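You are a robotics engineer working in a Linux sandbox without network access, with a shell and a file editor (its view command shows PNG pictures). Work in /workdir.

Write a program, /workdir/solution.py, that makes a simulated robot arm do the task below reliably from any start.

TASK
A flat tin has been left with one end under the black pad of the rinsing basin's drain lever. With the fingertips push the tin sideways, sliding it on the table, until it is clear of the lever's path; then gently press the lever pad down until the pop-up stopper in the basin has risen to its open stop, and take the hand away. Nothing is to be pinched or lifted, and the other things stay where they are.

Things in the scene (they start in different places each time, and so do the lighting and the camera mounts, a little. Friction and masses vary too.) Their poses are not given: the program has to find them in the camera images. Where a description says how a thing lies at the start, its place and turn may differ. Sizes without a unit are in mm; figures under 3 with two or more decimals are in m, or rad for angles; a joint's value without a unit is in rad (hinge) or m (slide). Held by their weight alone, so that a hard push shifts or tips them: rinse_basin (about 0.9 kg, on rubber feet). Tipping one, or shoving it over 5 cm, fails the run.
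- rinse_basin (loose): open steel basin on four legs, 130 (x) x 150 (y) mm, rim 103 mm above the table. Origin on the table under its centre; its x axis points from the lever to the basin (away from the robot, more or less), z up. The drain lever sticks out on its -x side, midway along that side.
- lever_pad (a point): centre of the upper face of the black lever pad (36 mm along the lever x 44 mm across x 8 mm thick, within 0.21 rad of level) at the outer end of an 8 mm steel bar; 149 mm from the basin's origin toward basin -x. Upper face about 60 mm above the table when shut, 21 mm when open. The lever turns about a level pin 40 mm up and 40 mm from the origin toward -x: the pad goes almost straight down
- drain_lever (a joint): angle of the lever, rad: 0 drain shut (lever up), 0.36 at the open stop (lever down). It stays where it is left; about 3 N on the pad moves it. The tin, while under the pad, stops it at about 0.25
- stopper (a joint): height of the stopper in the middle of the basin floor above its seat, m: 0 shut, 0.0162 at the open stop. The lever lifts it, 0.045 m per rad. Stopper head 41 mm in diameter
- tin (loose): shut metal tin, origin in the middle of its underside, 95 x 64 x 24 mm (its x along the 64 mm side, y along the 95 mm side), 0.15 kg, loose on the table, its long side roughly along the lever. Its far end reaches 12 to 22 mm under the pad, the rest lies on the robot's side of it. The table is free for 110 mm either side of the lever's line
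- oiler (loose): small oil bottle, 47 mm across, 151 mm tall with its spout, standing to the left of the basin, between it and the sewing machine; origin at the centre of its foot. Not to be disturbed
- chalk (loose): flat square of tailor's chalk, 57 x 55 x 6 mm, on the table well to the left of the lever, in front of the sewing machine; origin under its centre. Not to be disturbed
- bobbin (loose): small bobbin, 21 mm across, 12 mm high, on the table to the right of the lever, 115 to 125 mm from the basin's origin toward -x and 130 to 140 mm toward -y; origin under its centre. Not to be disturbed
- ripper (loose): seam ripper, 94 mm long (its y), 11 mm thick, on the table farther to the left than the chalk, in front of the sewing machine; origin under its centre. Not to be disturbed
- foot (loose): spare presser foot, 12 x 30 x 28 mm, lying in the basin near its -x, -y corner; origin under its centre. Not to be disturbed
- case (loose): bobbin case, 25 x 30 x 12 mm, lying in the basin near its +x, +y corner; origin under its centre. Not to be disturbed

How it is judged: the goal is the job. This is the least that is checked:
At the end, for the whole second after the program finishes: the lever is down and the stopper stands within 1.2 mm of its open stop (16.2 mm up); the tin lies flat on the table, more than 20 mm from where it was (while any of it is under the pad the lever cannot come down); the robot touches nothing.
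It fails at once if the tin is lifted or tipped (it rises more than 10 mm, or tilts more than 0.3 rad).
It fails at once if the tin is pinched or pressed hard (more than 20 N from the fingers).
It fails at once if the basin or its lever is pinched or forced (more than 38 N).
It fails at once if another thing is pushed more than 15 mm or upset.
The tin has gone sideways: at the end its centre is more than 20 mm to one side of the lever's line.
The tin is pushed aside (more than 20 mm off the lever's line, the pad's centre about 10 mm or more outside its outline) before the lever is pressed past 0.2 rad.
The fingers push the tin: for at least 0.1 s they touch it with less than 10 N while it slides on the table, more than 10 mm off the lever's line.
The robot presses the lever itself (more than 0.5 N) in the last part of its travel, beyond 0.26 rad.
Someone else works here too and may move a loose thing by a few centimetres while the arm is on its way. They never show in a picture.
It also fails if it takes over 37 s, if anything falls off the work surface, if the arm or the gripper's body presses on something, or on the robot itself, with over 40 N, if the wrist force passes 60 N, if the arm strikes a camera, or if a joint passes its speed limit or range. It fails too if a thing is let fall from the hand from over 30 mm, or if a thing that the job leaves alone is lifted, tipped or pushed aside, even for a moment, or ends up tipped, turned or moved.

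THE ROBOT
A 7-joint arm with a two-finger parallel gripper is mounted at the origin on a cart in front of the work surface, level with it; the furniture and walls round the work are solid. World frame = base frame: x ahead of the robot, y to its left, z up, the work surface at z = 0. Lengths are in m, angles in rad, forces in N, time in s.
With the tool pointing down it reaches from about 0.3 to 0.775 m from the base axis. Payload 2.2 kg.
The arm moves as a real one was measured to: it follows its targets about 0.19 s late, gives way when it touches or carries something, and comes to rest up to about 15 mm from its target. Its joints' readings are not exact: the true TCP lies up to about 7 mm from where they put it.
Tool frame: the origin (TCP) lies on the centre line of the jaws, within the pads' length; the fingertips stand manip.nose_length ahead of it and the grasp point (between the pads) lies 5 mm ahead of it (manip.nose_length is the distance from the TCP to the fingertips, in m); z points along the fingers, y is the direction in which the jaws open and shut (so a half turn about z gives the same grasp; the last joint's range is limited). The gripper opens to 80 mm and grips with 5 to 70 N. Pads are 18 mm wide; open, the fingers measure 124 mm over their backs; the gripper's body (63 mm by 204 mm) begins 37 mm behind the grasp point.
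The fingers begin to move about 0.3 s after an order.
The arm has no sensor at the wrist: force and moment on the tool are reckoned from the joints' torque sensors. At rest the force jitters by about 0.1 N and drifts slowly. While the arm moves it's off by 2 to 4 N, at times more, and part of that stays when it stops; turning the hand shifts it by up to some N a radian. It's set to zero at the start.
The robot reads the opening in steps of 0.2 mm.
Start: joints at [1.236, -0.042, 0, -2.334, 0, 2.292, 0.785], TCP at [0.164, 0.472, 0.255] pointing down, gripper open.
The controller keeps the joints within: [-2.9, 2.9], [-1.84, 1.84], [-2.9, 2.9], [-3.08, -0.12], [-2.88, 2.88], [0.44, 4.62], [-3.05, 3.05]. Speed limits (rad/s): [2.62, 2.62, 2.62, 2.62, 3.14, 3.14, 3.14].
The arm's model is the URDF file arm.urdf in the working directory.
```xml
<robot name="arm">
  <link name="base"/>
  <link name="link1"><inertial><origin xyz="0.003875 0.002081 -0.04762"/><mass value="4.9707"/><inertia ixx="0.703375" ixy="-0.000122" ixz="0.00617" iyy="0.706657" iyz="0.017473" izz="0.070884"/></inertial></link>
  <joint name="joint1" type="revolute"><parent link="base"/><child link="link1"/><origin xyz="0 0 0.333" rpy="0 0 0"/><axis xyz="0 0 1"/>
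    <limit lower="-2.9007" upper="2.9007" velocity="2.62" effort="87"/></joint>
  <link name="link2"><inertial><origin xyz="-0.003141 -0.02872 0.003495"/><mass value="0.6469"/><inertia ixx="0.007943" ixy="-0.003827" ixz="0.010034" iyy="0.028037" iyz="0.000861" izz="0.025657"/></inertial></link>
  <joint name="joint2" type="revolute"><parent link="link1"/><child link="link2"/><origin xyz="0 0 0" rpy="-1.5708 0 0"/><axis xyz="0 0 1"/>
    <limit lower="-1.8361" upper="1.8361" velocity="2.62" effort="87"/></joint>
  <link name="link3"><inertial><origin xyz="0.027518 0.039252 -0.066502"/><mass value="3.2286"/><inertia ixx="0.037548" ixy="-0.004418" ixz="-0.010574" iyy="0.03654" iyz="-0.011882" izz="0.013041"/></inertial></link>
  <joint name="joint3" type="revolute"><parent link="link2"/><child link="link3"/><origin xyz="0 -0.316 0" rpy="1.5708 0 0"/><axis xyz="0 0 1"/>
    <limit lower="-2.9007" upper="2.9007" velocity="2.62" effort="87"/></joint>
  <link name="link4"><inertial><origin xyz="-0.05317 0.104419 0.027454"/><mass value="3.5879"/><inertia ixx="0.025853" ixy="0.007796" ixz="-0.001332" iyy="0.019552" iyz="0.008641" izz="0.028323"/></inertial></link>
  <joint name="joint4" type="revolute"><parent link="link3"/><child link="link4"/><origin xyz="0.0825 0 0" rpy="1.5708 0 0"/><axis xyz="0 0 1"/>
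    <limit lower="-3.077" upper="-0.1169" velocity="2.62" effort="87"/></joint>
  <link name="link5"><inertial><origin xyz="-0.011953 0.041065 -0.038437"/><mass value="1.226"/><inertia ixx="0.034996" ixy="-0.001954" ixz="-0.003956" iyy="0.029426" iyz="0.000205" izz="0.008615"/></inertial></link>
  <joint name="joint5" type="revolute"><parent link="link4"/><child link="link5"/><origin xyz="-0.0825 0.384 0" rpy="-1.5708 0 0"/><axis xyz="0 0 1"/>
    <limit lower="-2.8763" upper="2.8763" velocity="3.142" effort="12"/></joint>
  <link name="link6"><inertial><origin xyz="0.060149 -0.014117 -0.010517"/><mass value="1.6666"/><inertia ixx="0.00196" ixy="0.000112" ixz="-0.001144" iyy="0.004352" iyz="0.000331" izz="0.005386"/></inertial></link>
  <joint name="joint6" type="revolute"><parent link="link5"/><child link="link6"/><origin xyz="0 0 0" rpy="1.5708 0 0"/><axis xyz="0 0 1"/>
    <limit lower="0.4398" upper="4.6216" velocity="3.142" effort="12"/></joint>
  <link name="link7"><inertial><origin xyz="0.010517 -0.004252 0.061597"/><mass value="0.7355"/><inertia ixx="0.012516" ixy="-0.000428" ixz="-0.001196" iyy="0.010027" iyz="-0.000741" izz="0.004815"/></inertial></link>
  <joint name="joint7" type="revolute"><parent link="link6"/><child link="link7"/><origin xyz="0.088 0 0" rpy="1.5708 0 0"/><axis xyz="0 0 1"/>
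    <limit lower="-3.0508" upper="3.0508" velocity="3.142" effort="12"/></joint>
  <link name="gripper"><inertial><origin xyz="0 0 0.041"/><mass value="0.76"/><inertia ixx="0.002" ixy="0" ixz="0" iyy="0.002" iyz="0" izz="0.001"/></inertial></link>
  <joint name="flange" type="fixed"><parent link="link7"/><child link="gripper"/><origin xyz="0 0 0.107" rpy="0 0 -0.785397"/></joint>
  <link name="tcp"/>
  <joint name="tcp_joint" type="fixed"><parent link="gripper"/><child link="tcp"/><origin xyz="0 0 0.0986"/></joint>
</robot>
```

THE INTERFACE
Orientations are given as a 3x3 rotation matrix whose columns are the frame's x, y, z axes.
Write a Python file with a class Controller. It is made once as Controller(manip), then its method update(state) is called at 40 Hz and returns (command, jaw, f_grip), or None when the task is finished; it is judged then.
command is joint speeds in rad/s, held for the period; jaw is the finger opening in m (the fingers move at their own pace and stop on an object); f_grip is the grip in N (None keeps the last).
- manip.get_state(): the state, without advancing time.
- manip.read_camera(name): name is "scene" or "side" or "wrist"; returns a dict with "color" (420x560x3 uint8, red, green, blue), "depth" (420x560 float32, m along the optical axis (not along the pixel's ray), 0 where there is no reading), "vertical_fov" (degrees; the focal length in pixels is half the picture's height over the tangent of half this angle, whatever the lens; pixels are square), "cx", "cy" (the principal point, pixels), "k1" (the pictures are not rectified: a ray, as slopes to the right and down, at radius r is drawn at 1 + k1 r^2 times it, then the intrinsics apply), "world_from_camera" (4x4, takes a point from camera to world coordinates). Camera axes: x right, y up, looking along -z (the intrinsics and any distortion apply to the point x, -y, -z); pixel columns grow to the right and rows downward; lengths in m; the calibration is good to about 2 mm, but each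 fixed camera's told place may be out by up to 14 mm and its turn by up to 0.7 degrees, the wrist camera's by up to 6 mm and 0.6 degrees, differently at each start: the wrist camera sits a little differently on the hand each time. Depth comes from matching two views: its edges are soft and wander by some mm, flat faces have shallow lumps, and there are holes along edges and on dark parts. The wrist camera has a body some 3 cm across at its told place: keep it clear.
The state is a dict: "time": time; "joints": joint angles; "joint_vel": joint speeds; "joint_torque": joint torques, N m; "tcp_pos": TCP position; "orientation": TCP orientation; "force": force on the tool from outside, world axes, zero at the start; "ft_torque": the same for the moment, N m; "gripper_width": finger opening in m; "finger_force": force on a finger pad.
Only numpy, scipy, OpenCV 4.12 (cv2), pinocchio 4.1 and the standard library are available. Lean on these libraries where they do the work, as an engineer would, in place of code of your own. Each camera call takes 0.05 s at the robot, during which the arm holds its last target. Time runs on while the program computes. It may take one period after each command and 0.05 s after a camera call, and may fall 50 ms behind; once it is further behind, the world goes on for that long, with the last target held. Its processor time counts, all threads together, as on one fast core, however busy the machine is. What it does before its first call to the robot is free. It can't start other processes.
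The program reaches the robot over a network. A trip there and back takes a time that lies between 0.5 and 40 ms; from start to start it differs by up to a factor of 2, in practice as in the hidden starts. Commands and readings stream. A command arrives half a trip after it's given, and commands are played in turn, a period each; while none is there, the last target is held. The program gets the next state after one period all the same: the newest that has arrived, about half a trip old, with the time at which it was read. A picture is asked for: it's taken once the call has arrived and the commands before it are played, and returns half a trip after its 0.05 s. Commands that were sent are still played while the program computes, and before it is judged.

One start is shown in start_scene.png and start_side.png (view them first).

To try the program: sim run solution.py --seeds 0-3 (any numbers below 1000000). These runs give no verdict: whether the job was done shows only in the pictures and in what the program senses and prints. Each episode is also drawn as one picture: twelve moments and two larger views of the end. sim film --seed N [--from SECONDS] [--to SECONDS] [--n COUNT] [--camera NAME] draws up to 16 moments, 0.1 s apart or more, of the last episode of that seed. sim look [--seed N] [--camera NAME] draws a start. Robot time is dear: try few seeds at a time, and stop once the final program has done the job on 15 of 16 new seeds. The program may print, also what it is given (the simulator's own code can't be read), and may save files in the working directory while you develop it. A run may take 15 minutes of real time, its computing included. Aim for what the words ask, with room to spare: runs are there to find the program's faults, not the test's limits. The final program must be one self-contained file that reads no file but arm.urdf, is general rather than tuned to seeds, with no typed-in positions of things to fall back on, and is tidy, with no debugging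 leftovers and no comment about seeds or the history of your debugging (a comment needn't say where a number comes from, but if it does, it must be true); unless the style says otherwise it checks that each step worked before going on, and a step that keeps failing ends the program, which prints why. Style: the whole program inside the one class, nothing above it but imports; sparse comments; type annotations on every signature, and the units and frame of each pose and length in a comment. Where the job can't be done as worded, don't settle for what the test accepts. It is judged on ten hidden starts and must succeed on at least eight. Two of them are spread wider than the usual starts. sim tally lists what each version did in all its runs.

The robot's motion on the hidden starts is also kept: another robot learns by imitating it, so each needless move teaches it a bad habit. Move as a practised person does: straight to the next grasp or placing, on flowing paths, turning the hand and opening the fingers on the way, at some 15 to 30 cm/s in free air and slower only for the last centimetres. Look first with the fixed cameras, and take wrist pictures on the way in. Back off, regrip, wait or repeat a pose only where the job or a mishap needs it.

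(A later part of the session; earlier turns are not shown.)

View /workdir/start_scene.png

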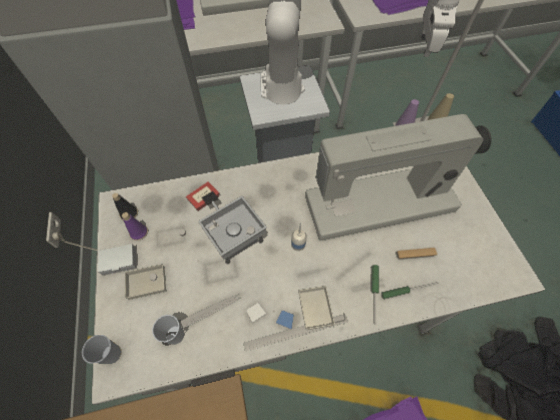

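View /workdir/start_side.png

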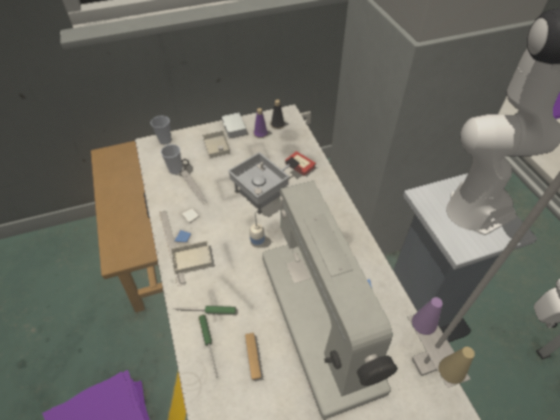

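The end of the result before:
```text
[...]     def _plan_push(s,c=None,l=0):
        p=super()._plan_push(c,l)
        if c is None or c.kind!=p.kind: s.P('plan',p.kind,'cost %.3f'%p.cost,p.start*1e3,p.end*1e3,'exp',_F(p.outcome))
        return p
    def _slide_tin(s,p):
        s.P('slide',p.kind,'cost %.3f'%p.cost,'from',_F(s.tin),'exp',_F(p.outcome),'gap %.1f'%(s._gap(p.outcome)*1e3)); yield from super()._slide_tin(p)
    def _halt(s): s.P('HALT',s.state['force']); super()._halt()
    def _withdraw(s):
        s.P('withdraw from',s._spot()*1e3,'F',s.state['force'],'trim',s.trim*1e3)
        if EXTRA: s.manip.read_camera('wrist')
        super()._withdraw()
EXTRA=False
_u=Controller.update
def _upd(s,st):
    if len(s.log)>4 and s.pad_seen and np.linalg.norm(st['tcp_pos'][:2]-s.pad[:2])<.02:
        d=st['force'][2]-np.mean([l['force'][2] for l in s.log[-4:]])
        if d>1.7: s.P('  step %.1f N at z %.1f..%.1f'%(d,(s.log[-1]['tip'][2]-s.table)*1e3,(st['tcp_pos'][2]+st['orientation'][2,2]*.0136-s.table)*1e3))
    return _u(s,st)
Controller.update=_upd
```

```bash
cd /workdir && sim run solution.py --seeds 100-103
```

```text
seed 100: ran (10.67 s, 0.06 s of it while the program computed)
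  peaks (forces smoothed over 0.04 s; joint_speed as a share of its limit): {'wrist_N': 6.15, 'joint_speed': 0.28}
  printed:
    Done: the tin is aside and the lever is down.
seed 101: ran (10.91 s, 0.05 s of it while the program computed)
  peaks (forces smoothed over 0.04 s; joint_speed as a share of its limit): {'wrist_N': 7.41, 'joint_speed': 0.28}
  printed:
    Done: the tin is aside and the lever is down.
seed 102: ran (11.27 s, 0.06 s of it while the program computed)
  peaks (forces smoothed over 0.04 s; joint_speed as a share of its limit): {'wrist_N': 8.05, 'joint_speed': 0.27}
  printed:
    Done: the tin is aside and the lever is down.
seed 103: ran (11.47 s, 0.05 s of it while the program computed)
  peaks (forces smoothed over 0.04 s; joint_speed as a share of its limit): {'wrist_N': 8.5, 'joint_speed': 0.27}
  printed:
    Done: the tin is aside and the lever is down.
seed 100 drawn, picture: /workdir/pics/film_34_100.png
seed 101 drawn, picture: /workdir/pics/film_34_101.png
seed 102 drawn, picture: /workdir/pics/film_34_102.png
seed 103 drawn, picture: /workdir/pics/film_34_103.png
4 run
```

View /workdir/pics/film_34_100.png

View /workdir/pics/film_34_101.png

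View /workdir/pics/film_34_102.png

View /workdir/pics/film_34_103.png

```bash
cd /workdir && sim tally | tail -2
```

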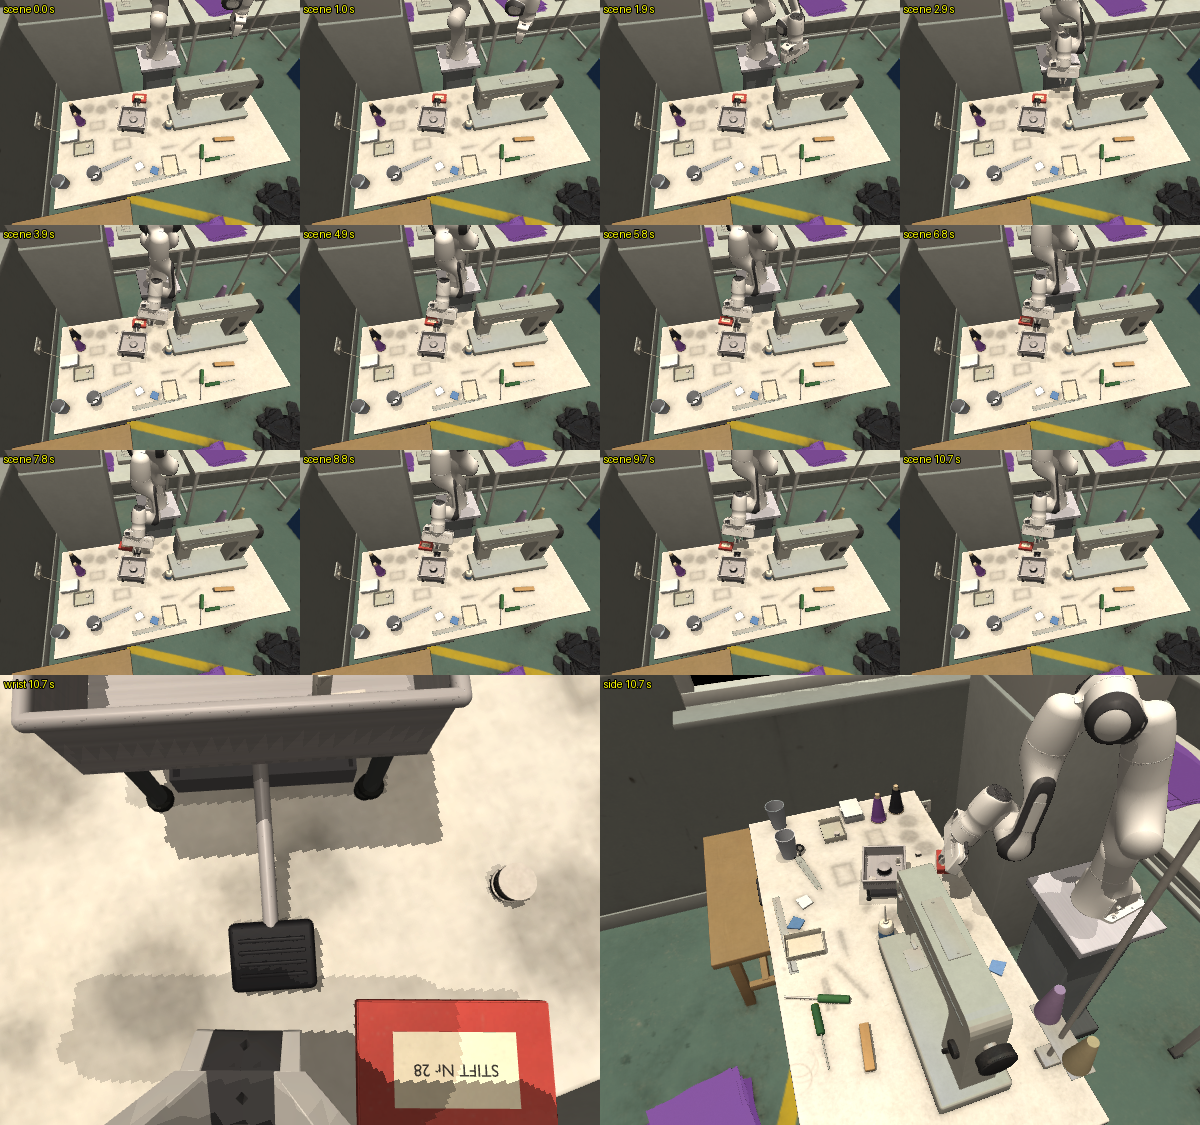

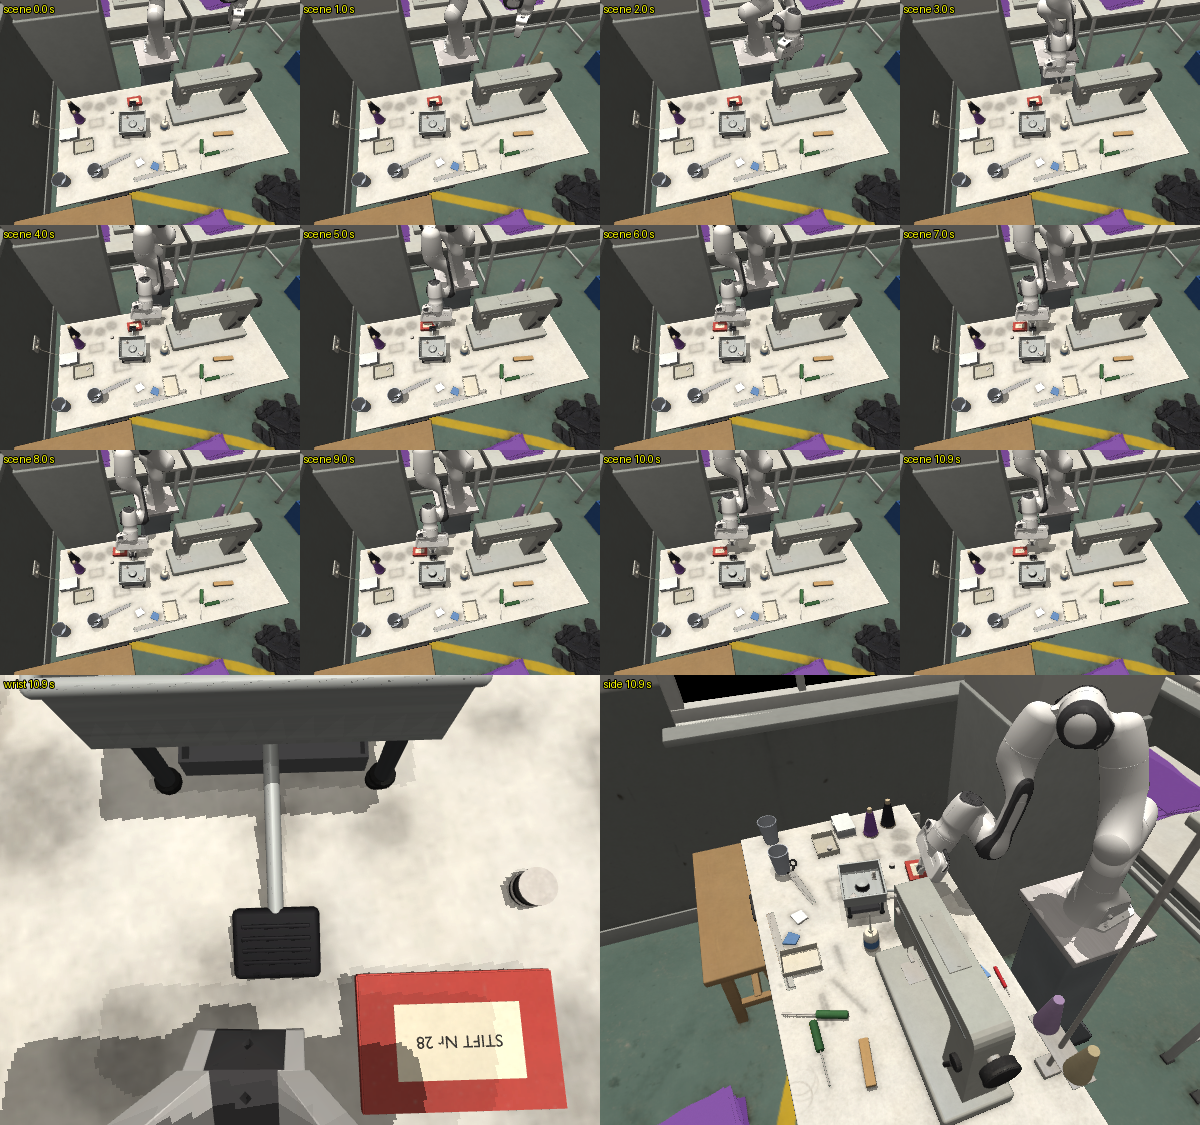

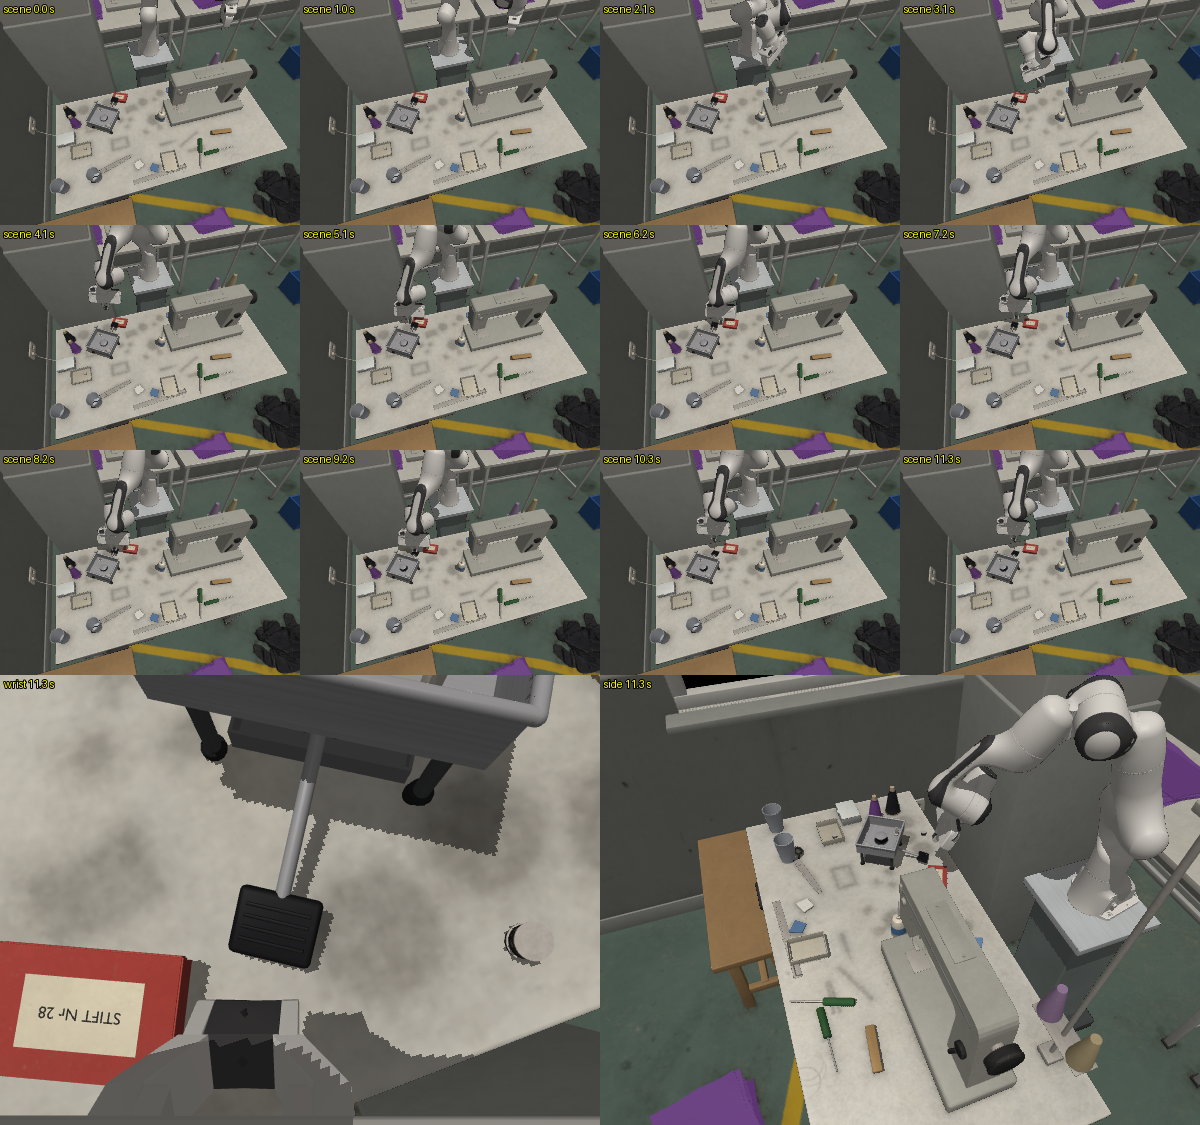

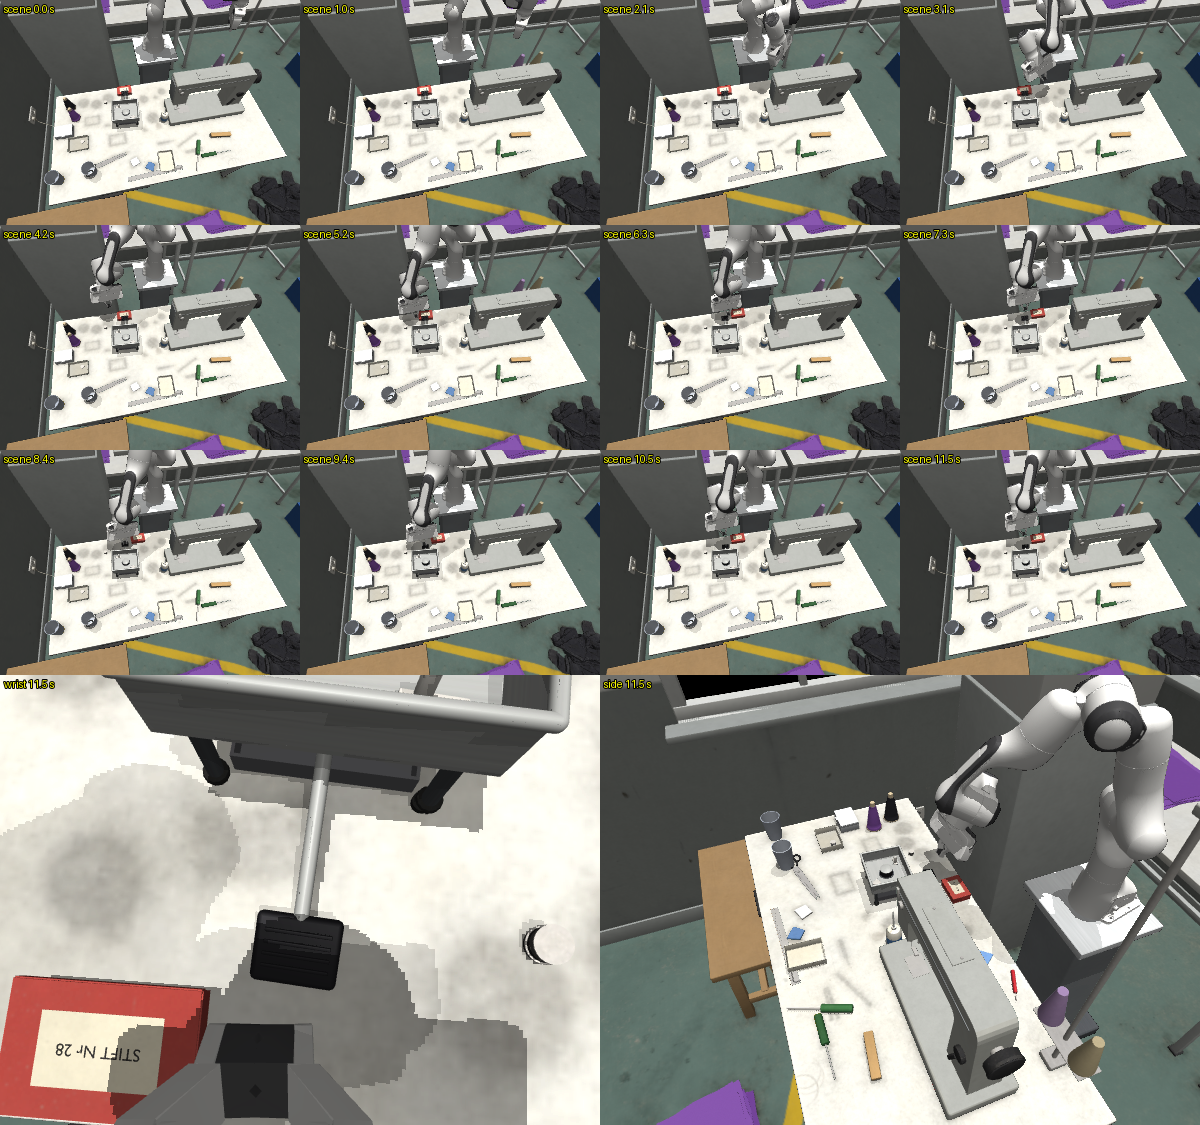

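```text
version 10, dev.py: 4 runs, on seeds 10,20,25,30; peak wrist force 7 N, highest fall 0 mm, largest shift of a thing to be left alone 0 mm
version 11, solution.py as it stands: 4 runs, on seeds 100-103; peak wrist force 8 N, highest fall 0 mm, largest shift of a thing to be left alone 0 mm
```

```bash
cd /workdir && sim run solution.py --seeds 104-107; sim tally | tail -1
```

```text
seed 104: ran (11.03 s)
  peaks (forces smoothed over 0.04 s; joint_speed as a share of its limit): {'wrist_N': 7.19, 'joint_speed': 0.33}
  printed:
    Done: the tin is aside and the lever is down.
seed 105: ran (10.96 s)
  peaks (forces smoothed over 0.04 s; joint_speed as a share of its limit): {'wrist_N': 7.34, 'joint_speed': 0.3}
  printed:
    Done: the tin is aside and the lever is down.
seed 106: ran (10.81 s, 0.12 s of it while the program computed)
  peaks (forces smoothed over 0.04 s; joint_speed as a share of its limit): {'wrist_N': 6.35, 'joint_speed': 0.35}
  printed:
    Done: the tin is aside and the lever is down.
seed 107: ran (10.83 s)
  peaks (forces smoothed over 0.04 s; joint_speed as a share of its limit): {'wrist_N': 7.63, 'joint_speed': 0.27}
  printed:
    Done: the tin is aside and the lever is down.
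seed 104 drawn, picture: /workdir/pics/film_38_104.png
seed 105 drawn, picture: /workdir/pics/film_38_105.png
seed 106 drawn, picture: /workdir/pics/film_38_106.png
seed 107 drawn, picture: /workdir/pics/film_38_107.png
4 run
version 11, solution.py as it stands: 8 runs, on seeds 100-107; peak wrist force 8 N, highest fall 0 mm, largest shift of a thing to be left alone 2 mm
```

View /workdir/pics/film_38_104.png

View /workdir/pics/film_38_105.png

View /workdir/pics/film_38_106.png

View /workdir/pics/film_38_107.png

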